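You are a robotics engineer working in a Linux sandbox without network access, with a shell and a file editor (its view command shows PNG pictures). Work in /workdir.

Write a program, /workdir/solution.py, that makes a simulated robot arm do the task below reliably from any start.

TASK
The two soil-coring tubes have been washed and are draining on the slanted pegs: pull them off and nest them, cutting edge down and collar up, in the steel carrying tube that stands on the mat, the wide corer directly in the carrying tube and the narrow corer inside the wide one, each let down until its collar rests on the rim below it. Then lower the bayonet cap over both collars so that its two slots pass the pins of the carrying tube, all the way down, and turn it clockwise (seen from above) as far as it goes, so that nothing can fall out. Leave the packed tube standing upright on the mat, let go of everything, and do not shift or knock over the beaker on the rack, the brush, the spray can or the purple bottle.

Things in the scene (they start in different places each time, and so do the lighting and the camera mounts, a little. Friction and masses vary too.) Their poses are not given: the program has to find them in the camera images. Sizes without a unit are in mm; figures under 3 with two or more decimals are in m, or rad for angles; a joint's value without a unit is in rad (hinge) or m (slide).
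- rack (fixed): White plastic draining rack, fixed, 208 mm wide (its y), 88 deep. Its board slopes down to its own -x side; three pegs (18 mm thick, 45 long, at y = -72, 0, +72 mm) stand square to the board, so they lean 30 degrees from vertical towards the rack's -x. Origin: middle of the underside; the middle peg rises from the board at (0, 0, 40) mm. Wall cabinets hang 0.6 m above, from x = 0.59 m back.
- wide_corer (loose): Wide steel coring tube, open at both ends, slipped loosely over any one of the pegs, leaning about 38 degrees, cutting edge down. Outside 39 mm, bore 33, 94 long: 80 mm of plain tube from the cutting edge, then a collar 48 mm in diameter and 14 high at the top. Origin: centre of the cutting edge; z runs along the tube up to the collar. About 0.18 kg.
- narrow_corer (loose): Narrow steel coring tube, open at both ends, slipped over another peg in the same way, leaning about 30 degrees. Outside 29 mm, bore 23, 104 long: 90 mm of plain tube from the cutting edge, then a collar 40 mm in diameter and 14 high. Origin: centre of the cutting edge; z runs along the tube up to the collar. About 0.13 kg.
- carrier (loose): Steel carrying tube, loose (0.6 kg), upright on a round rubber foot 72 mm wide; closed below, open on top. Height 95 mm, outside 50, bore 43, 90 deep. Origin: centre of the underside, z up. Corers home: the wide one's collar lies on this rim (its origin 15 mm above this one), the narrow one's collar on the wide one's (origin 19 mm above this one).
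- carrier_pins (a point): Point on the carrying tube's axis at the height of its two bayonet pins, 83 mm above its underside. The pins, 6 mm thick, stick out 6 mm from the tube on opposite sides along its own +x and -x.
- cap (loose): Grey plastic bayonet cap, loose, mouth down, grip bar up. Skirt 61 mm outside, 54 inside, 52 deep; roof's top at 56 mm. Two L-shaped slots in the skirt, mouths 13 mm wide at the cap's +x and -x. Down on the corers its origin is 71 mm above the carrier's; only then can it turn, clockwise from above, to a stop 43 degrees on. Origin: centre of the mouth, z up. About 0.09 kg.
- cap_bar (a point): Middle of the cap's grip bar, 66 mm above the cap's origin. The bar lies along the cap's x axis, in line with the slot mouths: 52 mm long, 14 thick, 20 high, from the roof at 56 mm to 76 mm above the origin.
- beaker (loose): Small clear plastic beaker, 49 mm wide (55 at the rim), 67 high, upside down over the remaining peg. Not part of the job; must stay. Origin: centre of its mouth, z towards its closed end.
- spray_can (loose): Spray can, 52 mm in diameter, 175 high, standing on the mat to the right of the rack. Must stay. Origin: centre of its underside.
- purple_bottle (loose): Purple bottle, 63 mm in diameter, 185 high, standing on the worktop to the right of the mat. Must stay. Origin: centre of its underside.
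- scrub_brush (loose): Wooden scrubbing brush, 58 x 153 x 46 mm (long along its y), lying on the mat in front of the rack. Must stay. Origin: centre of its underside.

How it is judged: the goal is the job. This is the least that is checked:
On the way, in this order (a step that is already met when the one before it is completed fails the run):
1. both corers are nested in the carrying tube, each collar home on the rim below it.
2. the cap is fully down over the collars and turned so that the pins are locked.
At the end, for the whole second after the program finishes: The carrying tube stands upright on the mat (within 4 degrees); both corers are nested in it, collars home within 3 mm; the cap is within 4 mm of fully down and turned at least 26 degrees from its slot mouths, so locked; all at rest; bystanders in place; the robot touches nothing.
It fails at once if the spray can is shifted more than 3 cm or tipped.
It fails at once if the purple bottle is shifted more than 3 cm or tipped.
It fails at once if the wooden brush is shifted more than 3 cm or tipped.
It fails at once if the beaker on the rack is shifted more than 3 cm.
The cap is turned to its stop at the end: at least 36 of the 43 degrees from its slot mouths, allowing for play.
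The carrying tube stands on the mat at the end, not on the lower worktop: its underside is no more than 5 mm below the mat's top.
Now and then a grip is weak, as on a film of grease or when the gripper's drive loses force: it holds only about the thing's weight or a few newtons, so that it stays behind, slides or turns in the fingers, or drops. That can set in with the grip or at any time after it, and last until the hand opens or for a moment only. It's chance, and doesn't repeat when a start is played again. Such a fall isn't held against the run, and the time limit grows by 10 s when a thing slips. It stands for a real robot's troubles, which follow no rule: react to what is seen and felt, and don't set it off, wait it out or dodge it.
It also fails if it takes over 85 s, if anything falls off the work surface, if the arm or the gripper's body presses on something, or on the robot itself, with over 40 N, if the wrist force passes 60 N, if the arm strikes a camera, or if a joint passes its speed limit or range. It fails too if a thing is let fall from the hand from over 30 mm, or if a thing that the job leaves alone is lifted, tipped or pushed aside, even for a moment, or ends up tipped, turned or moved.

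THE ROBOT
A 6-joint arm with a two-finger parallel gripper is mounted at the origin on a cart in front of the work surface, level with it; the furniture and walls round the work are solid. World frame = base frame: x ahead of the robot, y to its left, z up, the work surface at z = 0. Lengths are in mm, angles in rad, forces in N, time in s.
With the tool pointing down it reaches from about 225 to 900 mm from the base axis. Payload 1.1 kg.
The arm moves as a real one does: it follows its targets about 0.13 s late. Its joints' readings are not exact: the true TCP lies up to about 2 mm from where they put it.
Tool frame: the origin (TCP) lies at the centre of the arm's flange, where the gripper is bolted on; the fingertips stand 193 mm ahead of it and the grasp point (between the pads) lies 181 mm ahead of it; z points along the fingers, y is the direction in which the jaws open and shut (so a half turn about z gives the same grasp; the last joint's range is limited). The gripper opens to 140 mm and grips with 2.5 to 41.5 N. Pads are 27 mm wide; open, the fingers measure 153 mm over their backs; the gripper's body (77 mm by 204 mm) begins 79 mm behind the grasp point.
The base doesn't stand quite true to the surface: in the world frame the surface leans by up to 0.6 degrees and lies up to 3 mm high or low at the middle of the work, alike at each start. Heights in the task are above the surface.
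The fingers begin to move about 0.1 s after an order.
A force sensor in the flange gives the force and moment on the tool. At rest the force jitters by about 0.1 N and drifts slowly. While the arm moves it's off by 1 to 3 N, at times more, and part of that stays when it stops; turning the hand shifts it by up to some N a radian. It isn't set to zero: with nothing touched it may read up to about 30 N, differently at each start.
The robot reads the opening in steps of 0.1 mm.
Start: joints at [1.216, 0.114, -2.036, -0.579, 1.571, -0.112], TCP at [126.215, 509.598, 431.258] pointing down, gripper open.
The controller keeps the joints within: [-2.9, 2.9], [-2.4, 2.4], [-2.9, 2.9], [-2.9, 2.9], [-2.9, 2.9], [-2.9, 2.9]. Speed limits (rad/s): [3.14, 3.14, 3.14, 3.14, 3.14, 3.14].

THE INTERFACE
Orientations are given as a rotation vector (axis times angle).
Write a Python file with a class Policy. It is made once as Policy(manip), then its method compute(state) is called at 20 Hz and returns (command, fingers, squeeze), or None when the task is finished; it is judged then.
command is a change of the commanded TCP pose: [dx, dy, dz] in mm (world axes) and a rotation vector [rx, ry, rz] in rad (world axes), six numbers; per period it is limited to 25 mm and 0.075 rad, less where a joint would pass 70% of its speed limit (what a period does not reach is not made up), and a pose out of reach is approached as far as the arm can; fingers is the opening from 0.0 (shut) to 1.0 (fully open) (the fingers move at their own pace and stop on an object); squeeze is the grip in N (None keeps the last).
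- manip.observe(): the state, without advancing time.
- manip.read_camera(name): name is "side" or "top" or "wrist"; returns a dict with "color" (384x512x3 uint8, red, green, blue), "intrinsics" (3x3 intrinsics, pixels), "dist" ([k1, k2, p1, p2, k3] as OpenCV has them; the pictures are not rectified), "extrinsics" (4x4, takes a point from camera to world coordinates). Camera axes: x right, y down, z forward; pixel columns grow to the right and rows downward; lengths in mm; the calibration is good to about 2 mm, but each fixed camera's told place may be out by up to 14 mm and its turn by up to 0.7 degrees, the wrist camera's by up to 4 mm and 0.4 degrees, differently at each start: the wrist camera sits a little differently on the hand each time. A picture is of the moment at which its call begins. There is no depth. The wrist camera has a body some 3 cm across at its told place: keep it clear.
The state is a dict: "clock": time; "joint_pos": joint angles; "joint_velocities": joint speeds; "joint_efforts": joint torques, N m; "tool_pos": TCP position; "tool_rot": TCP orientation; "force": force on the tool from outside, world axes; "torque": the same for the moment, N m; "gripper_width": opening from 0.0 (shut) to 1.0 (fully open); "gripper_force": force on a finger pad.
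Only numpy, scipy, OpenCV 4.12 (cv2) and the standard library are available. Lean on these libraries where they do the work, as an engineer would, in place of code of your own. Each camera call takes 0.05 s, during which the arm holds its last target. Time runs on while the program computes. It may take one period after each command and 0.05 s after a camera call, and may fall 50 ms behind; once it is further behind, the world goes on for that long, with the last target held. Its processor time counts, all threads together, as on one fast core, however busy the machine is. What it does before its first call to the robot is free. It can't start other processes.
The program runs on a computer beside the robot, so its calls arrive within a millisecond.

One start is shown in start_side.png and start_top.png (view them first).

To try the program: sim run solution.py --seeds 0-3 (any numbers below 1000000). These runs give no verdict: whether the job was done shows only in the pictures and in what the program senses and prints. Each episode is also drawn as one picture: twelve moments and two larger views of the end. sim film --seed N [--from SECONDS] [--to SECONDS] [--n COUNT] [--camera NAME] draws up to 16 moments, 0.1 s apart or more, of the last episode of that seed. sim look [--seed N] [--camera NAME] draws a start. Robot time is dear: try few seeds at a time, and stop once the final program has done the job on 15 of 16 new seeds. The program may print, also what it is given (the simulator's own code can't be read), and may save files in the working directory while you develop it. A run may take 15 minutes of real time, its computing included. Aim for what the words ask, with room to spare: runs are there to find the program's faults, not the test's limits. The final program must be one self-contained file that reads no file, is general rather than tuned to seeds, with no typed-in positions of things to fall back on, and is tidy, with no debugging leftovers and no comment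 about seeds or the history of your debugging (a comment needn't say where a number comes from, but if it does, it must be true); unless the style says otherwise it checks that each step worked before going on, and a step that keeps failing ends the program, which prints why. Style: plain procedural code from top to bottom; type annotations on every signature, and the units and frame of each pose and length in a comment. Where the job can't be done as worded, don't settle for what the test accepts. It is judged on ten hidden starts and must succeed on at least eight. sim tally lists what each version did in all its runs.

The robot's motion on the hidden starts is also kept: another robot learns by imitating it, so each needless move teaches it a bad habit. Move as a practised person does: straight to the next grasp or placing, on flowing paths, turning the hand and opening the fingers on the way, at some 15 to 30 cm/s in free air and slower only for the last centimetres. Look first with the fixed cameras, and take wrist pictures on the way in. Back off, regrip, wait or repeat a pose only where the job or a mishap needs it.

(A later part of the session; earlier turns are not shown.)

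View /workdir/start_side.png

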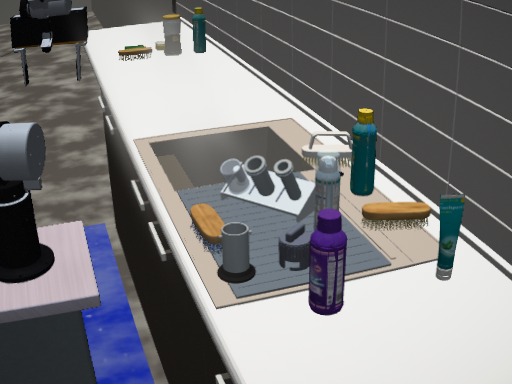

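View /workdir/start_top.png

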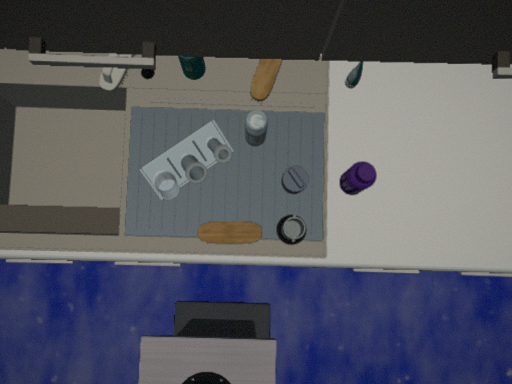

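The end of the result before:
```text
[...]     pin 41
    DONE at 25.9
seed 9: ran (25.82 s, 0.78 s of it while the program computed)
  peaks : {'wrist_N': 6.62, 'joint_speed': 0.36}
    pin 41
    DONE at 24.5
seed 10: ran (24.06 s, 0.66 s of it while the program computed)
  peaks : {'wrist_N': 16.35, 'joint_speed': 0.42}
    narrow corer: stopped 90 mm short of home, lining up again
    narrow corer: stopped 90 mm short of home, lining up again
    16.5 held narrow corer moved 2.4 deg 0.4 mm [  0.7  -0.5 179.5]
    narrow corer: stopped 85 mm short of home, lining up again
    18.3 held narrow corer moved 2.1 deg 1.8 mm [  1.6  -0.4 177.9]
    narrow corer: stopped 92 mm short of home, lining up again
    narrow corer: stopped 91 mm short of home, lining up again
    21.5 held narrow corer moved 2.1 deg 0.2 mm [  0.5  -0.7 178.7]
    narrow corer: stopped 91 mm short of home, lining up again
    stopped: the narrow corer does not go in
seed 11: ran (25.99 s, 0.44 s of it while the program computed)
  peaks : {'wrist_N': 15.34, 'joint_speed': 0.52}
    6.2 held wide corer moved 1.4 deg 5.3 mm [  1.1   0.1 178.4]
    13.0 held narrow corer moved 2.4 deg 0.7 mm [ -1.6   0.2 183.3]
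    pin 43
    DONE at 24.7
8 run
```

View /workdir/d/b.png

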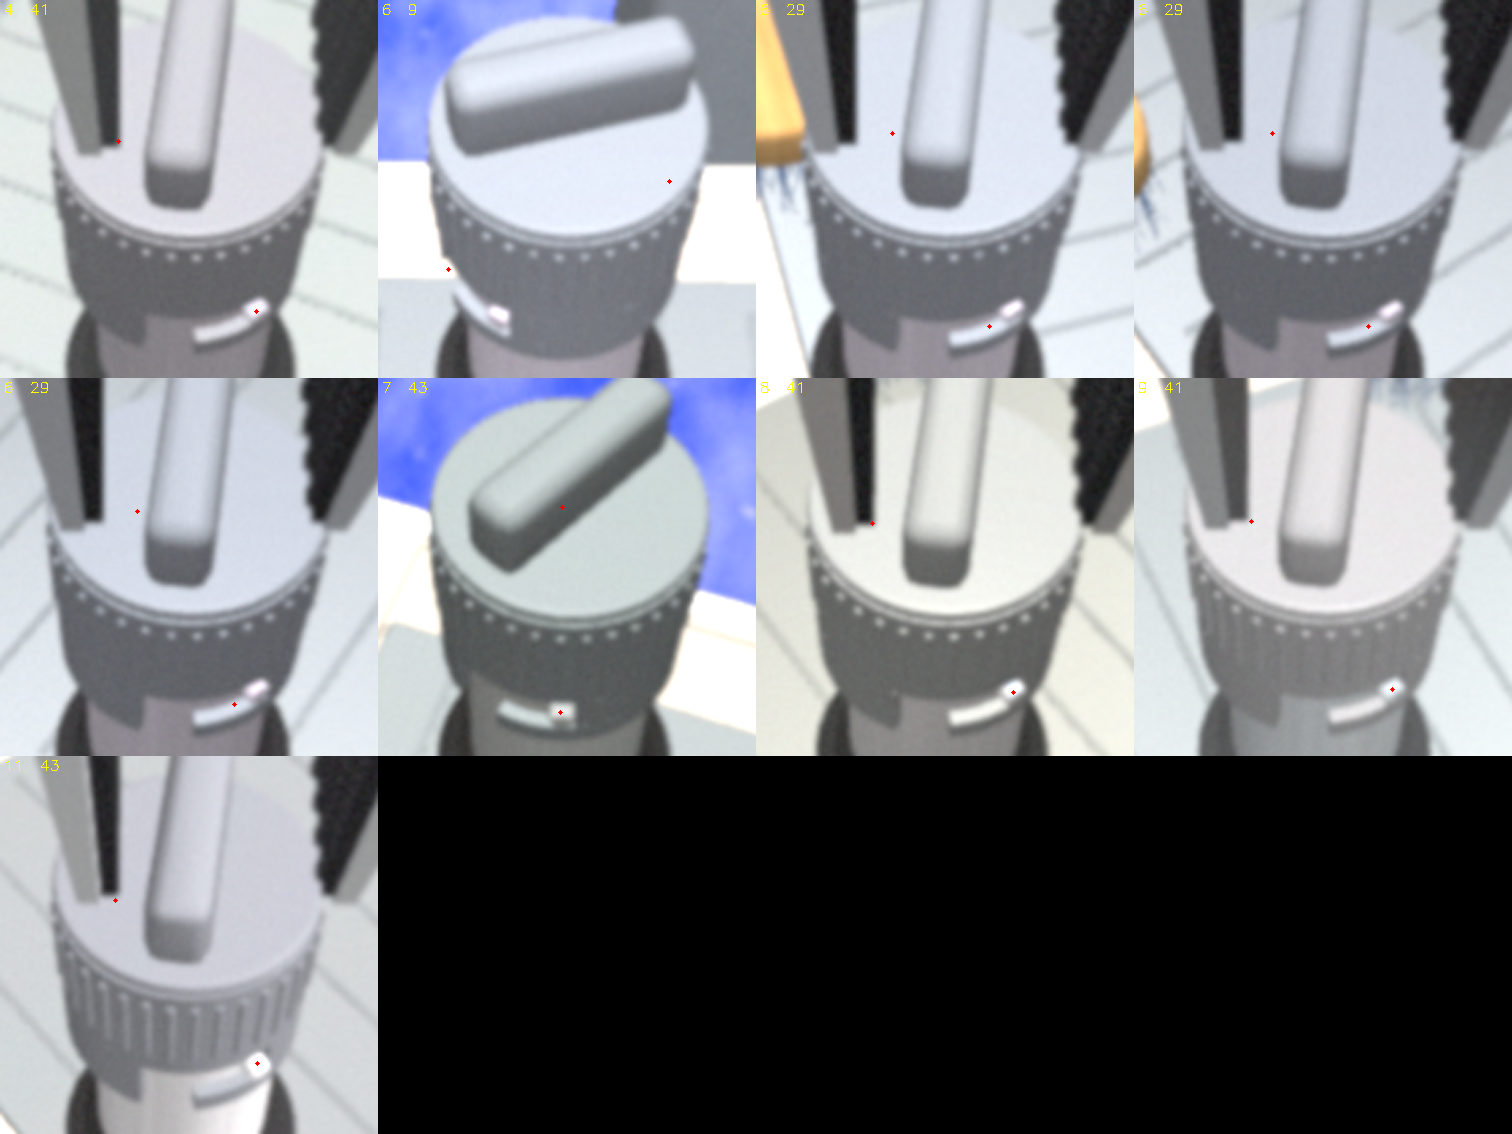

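```bash
cd /workdir; python3 an.py fits 5 3 11; cp d/a.png d/b.png; python3 an.py fits 10 11 19; python3 an.py ticks 5 6.7 8.2 | cut -c1-125;  python3 an.py ticks 10 13.4 15.2 | cut -c1-125
```

View /workdir/d/b.png

View /workdir/d/a.png

```text
 3.87 measure        n1 [524.   60.8 125.2] axis [-22.6 -18.6] yaw 40.3 d [ 0.1  0.1 -0. ] score 0.89
 4.37 measure        n2 [524.6  61.4 123.8] axis [-22.6 -18.6] yaw 40.3 d [ 0.6 -0.4 -1.4] score 0.87
 5.47 measure_held   n1 [  0.1   0.  182.5] axis [0.6 0.4] yaw 30.0 d [-0.2  0.4  0. ] score 0.93
 6.47 measure_held   n1 [ -0.1  -0.  182.2] axis [0.3 0.4] yaw 30.0 d [-0.2 -0.  -0.3] score 0.93
 6.47 measure_socket n1 [ 418.4 -210.7  102.2] axis [0. 0.] yaw 0.0 d [-0.3  1.3 -0.3] score 0.32
 6.97 measure_held   n1 [ -0.1   0.  182.3] axis [0.5 0.5] yaw 30.0 d [-0.   0.1  0.1] score 0.96
 6.97 measure_socket n1 [ 430.7 -198.2  102.4] axis [0. 0.] yaw 0.0 d [-0.  -0.1 -0.1] score 0.55
 8.67 measure_held   n1 [ -0.1   0.  182.2] axis [-0.1  0.2] yaw 30.0 d [-0.  -0.  -0.2] score 0.81
 8.67 measure_held   n1 [  0.9   0.3 179.4] axis [-4.1  1.3] yaw 30.0 d [ 0.   0.2 -0.9] score 0.91
 8.67 measure_socket n1 [ 431.9 -196.1  102.4] axis [0. 0.] yaw 0.0 d [ 0.2  0.1 -0. ] score 0.51
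10.37 measure_held   n1 [ -0.2   0.  182.3] axis [0.3 0.3] yaw 30.0 d [-0.   0.   0.1] score 0.80
10.37 measure_held   n1 [  1.1   0.2 178.9] axis [-5.3  0.9] yaw 30.1 d [ 0.2  0.2 -1.3] score 0.89
10.37 measure_socket n1 [ 425.1 -194.   102.4] axis [0. 0.] yaw 0.0 d [-0.6 -0.7 -0. ] score 0.43
11.71 measure_held   n1 [  0.3  -0.5 181.5] axis [ 0.6 -0. ] yaw 45.0 d [ 0.   0.1 -0.9] score 0.95
12.71 measure_held   n1 [  0.5  -0.5 180.5] axis [ 0.5 -0.1] yaw 45.0 d [ 0.2  0.  -1. ] score 0.94
12.71 measure_socket n1 [ 420.8 -234.2  117.4] axis [0. 0.] yaw 0.0 d [0. 0. 0.] score 0.00
13.21 measure_held   n1 [  0.6  -0.5 180.2] axis [ 0.5 -0.1] yaw 45.0 d [ 0.2 -0.  -0.4] score 0.87
13.21 measure_socket n1 [ 421.5 -224.2  117.4] axis [0. 0.] yaw 0.0 d [ 0.7 -0.   0. ] score 0.66
14.86 measure_held   n1 [  0.7  -0.5 179.9] axis [ 0.5 -0.2] yaw 45.0 d [ 0.1 -0.  -0.2] score 0.90
14.86 measure_socket n1 [ 421.7 -223.7  117.4] axis [0. 0.] yaw 0.0 d [ 0.2 -0.5  0. ] score 0.65
16.46 measure_held   n1 [  0.7  -0.5 179.5] axis [-1.9 -0.5] yaw 45.0 d [ 1.  -0.  -0.4] score 0.91
16.46 measure_socket n1 [ 422.  -224.   117.4] axis [0. 0.] yaw 0.0 d [ 0.3 -0.3 -0. ] score 0.67
18.26 measure_held   n1 [  1.6  -0.4 177.9] axis [-3.9 -1.4] yaw 45.1 d [ 0.9 -0.8 -1.6] score 0.86
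18.26 measure_socket n1 [ 422.1 -224.2  117.4] axis [0. 0.] yaw 0.0 d [ 0.1 -1.2  0. ] score 0.62
 6.72 [ 425.8 -194.6  242.5] [ 0.9 -1.4 70.3] cmd- [ -2.   -8.4 -11.4] F [  3.1 -18.5  -3.3] M [-118.5  -33.6   68. ] w 46.7 
 6.77 [ 424.7 -197.9  239.8] [ 0.7 -1.  70.3] cmd- [ -0.9  -5.1 -13.3] F [  2.1 -18.2  -5.7] M [-109.6  -25.    68.2] w 46.7 
 6.82 [ 424.7 -200.1  237.3] [ 0.5 -0.8 70.3] cmd- [ -0.9  -2.9 -15.1] F [  3.5 -17.6  -4.7] M [-110.4  -32.1   69.8] w 46.7 
 6.87 [ 424.9 -201.3  234.2] [ 0.3 -0.8 70.3] cmd- [ -1.2  -1.6 -14.9] F [  3.8 -16.7  -5.5] M [-108.3  -33.1   69.2] w 46.7 
 6.92 [ 424.8 -201.8  230.1] [ 0.3 -0.7 70.3] cmd- [  0.6  -0.1 -13.1] F [  3.7 -17.4  -5.3] M [-106.6  -35.1   69.5] w 46.7 
 7.02 [ 423.9 -201.5  222. ] [ 0.4 -0.5 70.3] cmd- [ 3.2  0.9 -7.2] F [  4.  -17.5  -6. ] M [-105.5  -30.3   71. ] w 46.7 g 4
 7.07 [ 423.9 -201.6  219.8] [ 0.4 -0.4 70.3] cmd- [ 4.7  2.  -7.2] F [  3.  -17.7  -5.3] M [-107.5  -27.6   70.3] w 46.7 g 4
 7.12 [ 425.  -201.6  218.3] [ 0.3 -0.5 70.2] cmd- [ 5.3  3.2 -8. ] F [  2.9 -18.3  -4.8] M [-108.8  -30.2   69.9] w 46.7 g 4
 7.17 [ 426.5 -201.1  216.7] [ 0.3 -0.6 70.2] cmd- [ 3.9  2.8 -8.7] F [  2.5 -17.3  -4.2] M [-108.6  -33.    70.2] w 46.7 g 4
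 7.22 [ 428.1 -200.2  214.7] [ 0.3 -0.7 70.2] cmd- [ 2.   1.8 -9. ] F [  3.5 -17.9  -4.6] M [-106.4  -32.2   70.8] w 46.7 g 4
 7.27 [ 429.4 -199.2  212.4] [ 0.3 -0.7 70.2] cmd- [ 0.6  0.8 -8.9] F [  4.5 -18.1  -4.5] M [-106.3  -35.2   70.9] w 46.7 g 4
 7.32 [ 430.1 -198.6  210. ] [ 0.3 -0.7 70.2] cmd- [ 0.2  0.2 -8.7] F [  3.5 -17.1  -4.4] M [-104.6  -32.1   71.2] w 46.7 g 4
 7.37 [ 430.2 -198.2  207.6] [ 0.3 -0.7 70.3] cmd- [ 0.1 -0.1 -8.6] F [  4.2 -17.3  -4.9] M [-105.   -33.6   69.4] w 46.7 g 4
 7.42 [ 430.3 -198.   205.3] [ 0.4 -0.7 70.3] cmd- [ 0.1 -0.4 -8.5] F [  3.1 -17.6  -4.6] M [-104.4  -32.4   69.3] w 46.7 g 4
 7.47 [ 430.4 -197.9  203. ] [ 0.4 -0.7 70.2] cmd- [ 0.  -0.6 -8.5] F [  4.  -17.8  -4.8] M [-104.4  -32.    68.7] w 46.7 g 4
 7.52 [ 430.5 -197.9  200.8] [ 0.4 -0.7 70.2] cmd- [-0.1 -0.7 -8.6] F [  3.7 -17.   -4.8] M [-104.1  -32.6   68.8] w 46.7 g 4
 7.57 [ 430.6 -197.9  198.6] [ 0.4 -0.7 70.3] cmd- [-0.2 -0.7 -8.6] F [  3.6 -17.7  -4.7] M [-105.2  -33.1   70.1] w 46.7 g 4
 7.62 [ 430.6 -197.9  196.4] [ 0.4 -0.7 70.3] cmd- [-0.3 -0.7 -8.6] F [  3.1 -18.3  -4.7] M [-103.7  -29.7   70.2] w 46.7 g 4
 7.67 [ 431.9 -198.7  195.7] [ 0.2 -0.9 70.3] cmd- [-1.6  0.1 -3. ] F [  0.9 -16.4   6.3] M [-79.4  19.6  70.1] w 46.7 g 40 p
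 7.72 [ 433.4 -199.7  195.5] [ 0.  -1.2 70.3] cmd- [-3.  1. -3.] F [  0.4 -16.1  11.7] M [-60.6  54.6  70. ] w 46.7 g 40 pack
 7.77 [ 433.8 -199.9  195.3] [-0.  -1.3 70.3] cmd- [-3.4  1.3 -3. ] F [  1.8 -16.7   9.6] M [-78.9  12.2  69.7] w 46.7 g 40 p
 7.82 [ 433.8 -199.7  195.5] [ 0.  -1.3 70.3] cmd- [-3.4  1.1 -3. ] F [  4.1 -17.4   4.8] M [-104.6  -58.1   67.8] w 46.7 g 4
 7.87 [ 433.7 -199.7  195.8] [ 0.  -1.3 70.3] cmd- [-3.4  1.  -0.5] F [  4.8 -17.8   3.6] M [-113.8  -72.2   69. ] w 46.7 g 4
 7.92 [ 433.6 -199.6  195.8] [ 0.1 -1.2 70.3] cmd- [-3.2  0.9  0.6] F [  5.3 -17.8   3. ] M [-116.3  -74.9   68.5] w 46.7 g 4
 7.97 [ 433.1 -199.3  195.9] [ 0.1 -1.1 70.3] cmd- [-2.8  0.7  3.7] F [  5.3 -17.5   0.8] M [-116.   -63.8   68.6] w 46.7 g 4
 8.02 [ 432.2 -198.7  196.1] [ 0.2 -1.  70.3] cmd- [-1.8  0.1  8.1] F [  4.8 -17.2  -1.7] M [-116.4  -53.9   68.8] w 46.7 g 4
 8.07 [ 430.9 -197.9  196.4] [ 0.4 -0.7 70.3] cmd- [-0.5 -0.7 13.3] F [  4.5 -17.7  -4.6] M [-109.1  -37.6   69. ] w 46.7 g 4
 8.12 [ 429.5 -197.1  197.5] [ 0.5 -0.4 70.2] cmd- [ 0.8 -1.6 17.9] F [  3.8 -18.1  -6.4] M [-103.2  -28.4   70.4] w 46.7 g 4
 8.17 [ 429.1 -196.8  200.7] [ 0.6 -0.4 70.2] cmd- [ 1.3 -1.8 20.1] F [  3.4 -17.5  -5.8] M [-103.9  -29.6   70.8] w 46.7 g 4
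13.41 [ 421.6 -226.6  239.9] [ 0.6 -0.  82.3] cmd- [ 0.2  1.3 -8.6] F [ 4.9 25.1 14.4] M [-89.5 -25.4  73. ] w 38.6 g 40 pack
13.46 [ 421.8 -225.6  237.9] [ 0.6 -0.  82.3] cmd- [ 0.   0.4 -8.9] F [ 5.2 25.  14. ] M [-89.9 -25.5  73.4] w 38.6 g 40 pack
13.51 [ 421.9 -225.1  235.7] [ 0.6 -0.  82.3] cmd- [-0.1 -0.1 -8.9] F [ 4.6 25.4 14.2] M [-90.4 -25.5  72.5] w 38.6 g 40 pack
13.56 [ 421.9 -224.9  233.4] [ 0.6 -0.  82.3] cmd- [-0.1 -0.2 -8.9] F [ 5.1 25.3 13.7] M [-92.8 -27.   72.6] w 38.6 g 40 pack
13.61 [ 421.9 -224.8  231. ] [ 0.6 -0.  82.3] cmd- [-0.1 -0.4 -8.8] F [ 4.7 24.8 13.9] M [-91.9 -25.   72.5] w 38.6 g 40 pack
13.66 [ 421.9 -224.7  228.7] [ 0.6 -0.  82.3] cmd- [-0.2 -0.6 -8.7] F [ 5.  25.1 13.9] M [-91.8 -25.   72.4] w 38.6 g 40 pack
13.71 [ 421.9 -224.7  226.4] [ 0.6  0.  82.3] cmd- [-0.2 -0.7 -8.6] F [ 4.7 25.1 13.9] M [-91.5 -25.1  72.3] w 38.6 g 40 pack
13.76 [ 421.9 -224.7  224.1] [ 0.6  0.  82.3] cmd- [-0.2 -0.7 -8.6] F [ 4.6 25.  13.9] M [-91.4 -25.3  73.3] w 38.6 g 40 pack
13.81 [ 422.  -224.7  221.8] [ 0.6  0.  82.3] cmd- [-0.2 -0.8 -8.5] F [ 4.5 24.7 13.6] M [-91.1 -25.6  72.5] w 38.6 g 40 pack
13.86 [ 422.6 -225.6  220.7] [ 0.4 -0.1 82.3] cmd- [-0.9  0.1 -3. ] F [ 2.3 24.3 24.1] M [-93.7  39.3  75.3] w 38.6 g 40 pack
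13.91 [ 424.  -226.6  220.5] [ 0.2 -0.4 82.3] cmd- [-2.2  1.1 -3. ] F [ 2.1 25.  28.4] M [-84.4  63.5  77.4] w 38.6 g 40 pack
13.96 [ 424.5 -226.9  220.5] [ 0.2 -0.5 82.3] cmd- [-2.8  1.5 -3. ] F [ 2.6 25.1 27.3] M [-81.1  19.5  74.8] w 38.6 g 40 pack
14.01 [ 424.5 -226.8  220.6] [ 0.2 -0.5 82.3] cmd- [-2.7  1.3 -3. ] F [ 3.  25.4 24.8] M [-77.6   4.9  74.1] w 38.6 g 40 pack
14.06 [ 424.4 -226.5  220.6] [ 0.2 -0.5 82.3] cmd- [-2.6  1.1 -0.5] F [ 4.2 25.2 23.5] M [-80.4 -21.2  73.2] w 38.6 g 40 pack
14.11 [ 424.3 -226.4  220.7] [ 0.3 -0.5 82.3] cmd- [-2.6  0.9  0.7] F [ 4.9 25.2 23. ] M [-82.8 -38.2  71.9] w 38.6 g 40 pack
14.16 [ 424.1 -226.1  220.8] [ 0.3 -0.4 82.3] cmd- [-2.4  0.6  3.7] F [ 5.9 24.9 19.4] M [-83.9 -61.1  71.8] w 38.6 g 40 pack
14.21 [ 423.3 -225.6  221. ] [ 0.4 -0.2 82.3] cmd- [-1.6  0.1  8.2] F [ 5.6 25.  16.6] M [-88.2 -46.4  72.8] w 38.6 g 40 pack
14.26 [ 422.2 -224.8  221.2] [ 0.6 -0.  82.3] cmd- [-0.4 -0.7 13.3] F [ 4.9 25.3 13.5] M [-90.8 -27.6  73.4] w 38.6 g 40 pack
14.31 [ 421.  -224.   222.4] [ 0.8  0.2 82.3] cmd- [ 0.8 -1.5 17.8] F [ 4.4 26.5 13.3] M [-87.9 -22.7  72.7] w 38.6 g 40 pack
14.36 [ 420.6 -223.8  225.7] [ 0.8  0.3 82.3] cmd- [ 1.1 -1.7 19.6] F [ 4.2 25.6 12.9] M [-88.9 -22.9  73.3] w 38.6 g 40 pack
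14.41 [ 420.9 -224.   230.9] [ 0.8  0.3 82.3] cmd- [ 0.8 -1.5 18.6] F [ 2.9 25.7 13.1] M [-90.1 -24.3  72.9] w 38.6 g 40 pack
14.46 [ 421.4 -224.3  236.8] [ 0.7  0.2 82.3] cmd- [ 0.4 -1.2 15.2] F [ 4.8 24.3 12.8] M [-89.8 -24.8  72.3] w 38.6 g 40 pack
14.51 [ 421.7 -224.6  242.5] [ 0.6  0.1 82.3] cmd- [ 0.  -0.9 10.1] F [ 4.4 25.5 13.3] M [-91.5 -25.7  72.8] w 38.6 g 40 pack
14.56 [ 422.  -224.7  247.3] [ 0.6 -0.  82.3] cmd- [-0.2 -0.7  4.2] F [ 4.3 25.9 13.8] M [-91.6 -25.7  73. ] w 38.6 g 40 pack
14.61 [ 422.2 -224.9  250.8] [ 0.5 -0.1 82.3] cmd- [-0.4 -0.4 -1.7] F [ 4.8 25.3 13.4] M [-89.8 -23.8  73.4] w 38.6 g 40 pack
14.66 [ 422.3 -225.   252.5] [ 0.5 -0.1 82.3] cmd- [-0.4 -0.1 -6.5] F [ 4.5 25.6 14.2] M [-89.3 -23.4  72.9] w 38.6 g 40 pack
14.71 [ 422.2 -224.9  252.4] [ 0.5 -0.1 82.3] cmd- [-0.3  0.  -9.4] F [ 4.6 25.3 13.2] M [-90.3 -23.   73.7] w 38.6 g 40 pack
14.76 [ 422.3 -224.9  251.3] [ 0.5 -0.1 82.3] cmd- [ -0.4  -0.  -10.6] F [ 4.8 25.2 13.6] M [-90.1 -24.3  73.8] w 38.6 g 40 p
14.81 [ 422.4 -224.8  249.1] [ 0.5 -0.1 82.4] cmd- [ -0.3   0.3 -10.5] F [ 4.4 25.7 12.7] M [-91.8 -25.4  72.6] w 38.6 g 40 p
14.91 [ 421.9 -224.2  243.2] [ 0.6  0.1 82.4] cmd- [ 0.3 -0.3 -6.9] F [ 5.  25.2 12.6] M [-91.6 -24.2  73.3] w 38.6 g 40 pack
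14.96 [ 421.8 -224.   241.2] [ 0.7  0.1 82.4] cmd- [ 0.3 -0.5 -7.2] F [ 4.8 25.5 13.7] M [-91.1 -25.   73.3] w 38.6 g 40 pack
15.01 [ 422.1 -223.9  239.7] [ 0.6  0.1 82.4] cmd- [ 0.  -0.6 -7.9] F [ 4.9 25.3 13.7] M [-91.1 -25.6  72. ] w 38.6 g 40 pack
15.06 [ 422.4 -224.   238. ] [ 0.6  0.1 82.4] cmd- [-0.3 -0.7 -8.4] F [ 4.9 25.5 14.3] M [-90.9 -25.7  73.6] w 38.6 g 40 pack
15.11 [ 422.4 -223.9  235.9] [ 0.6  0.1 82.4] cmd- [-0.4 -0.9 -8.6] F [ 5.5 25.2 13.9] M [-91.2 -26.1  74.3] w 38.6 g 40 pack
15.16 [ 422.4 -223.9  233.6] [ 0.6  0.1 82.4] cmd- [-0.4 -1.1 -8.6] F [ 5.2 25.4 13.6] M [-91.1 -23.7  73.8] w 38.6 g 40 pack
```

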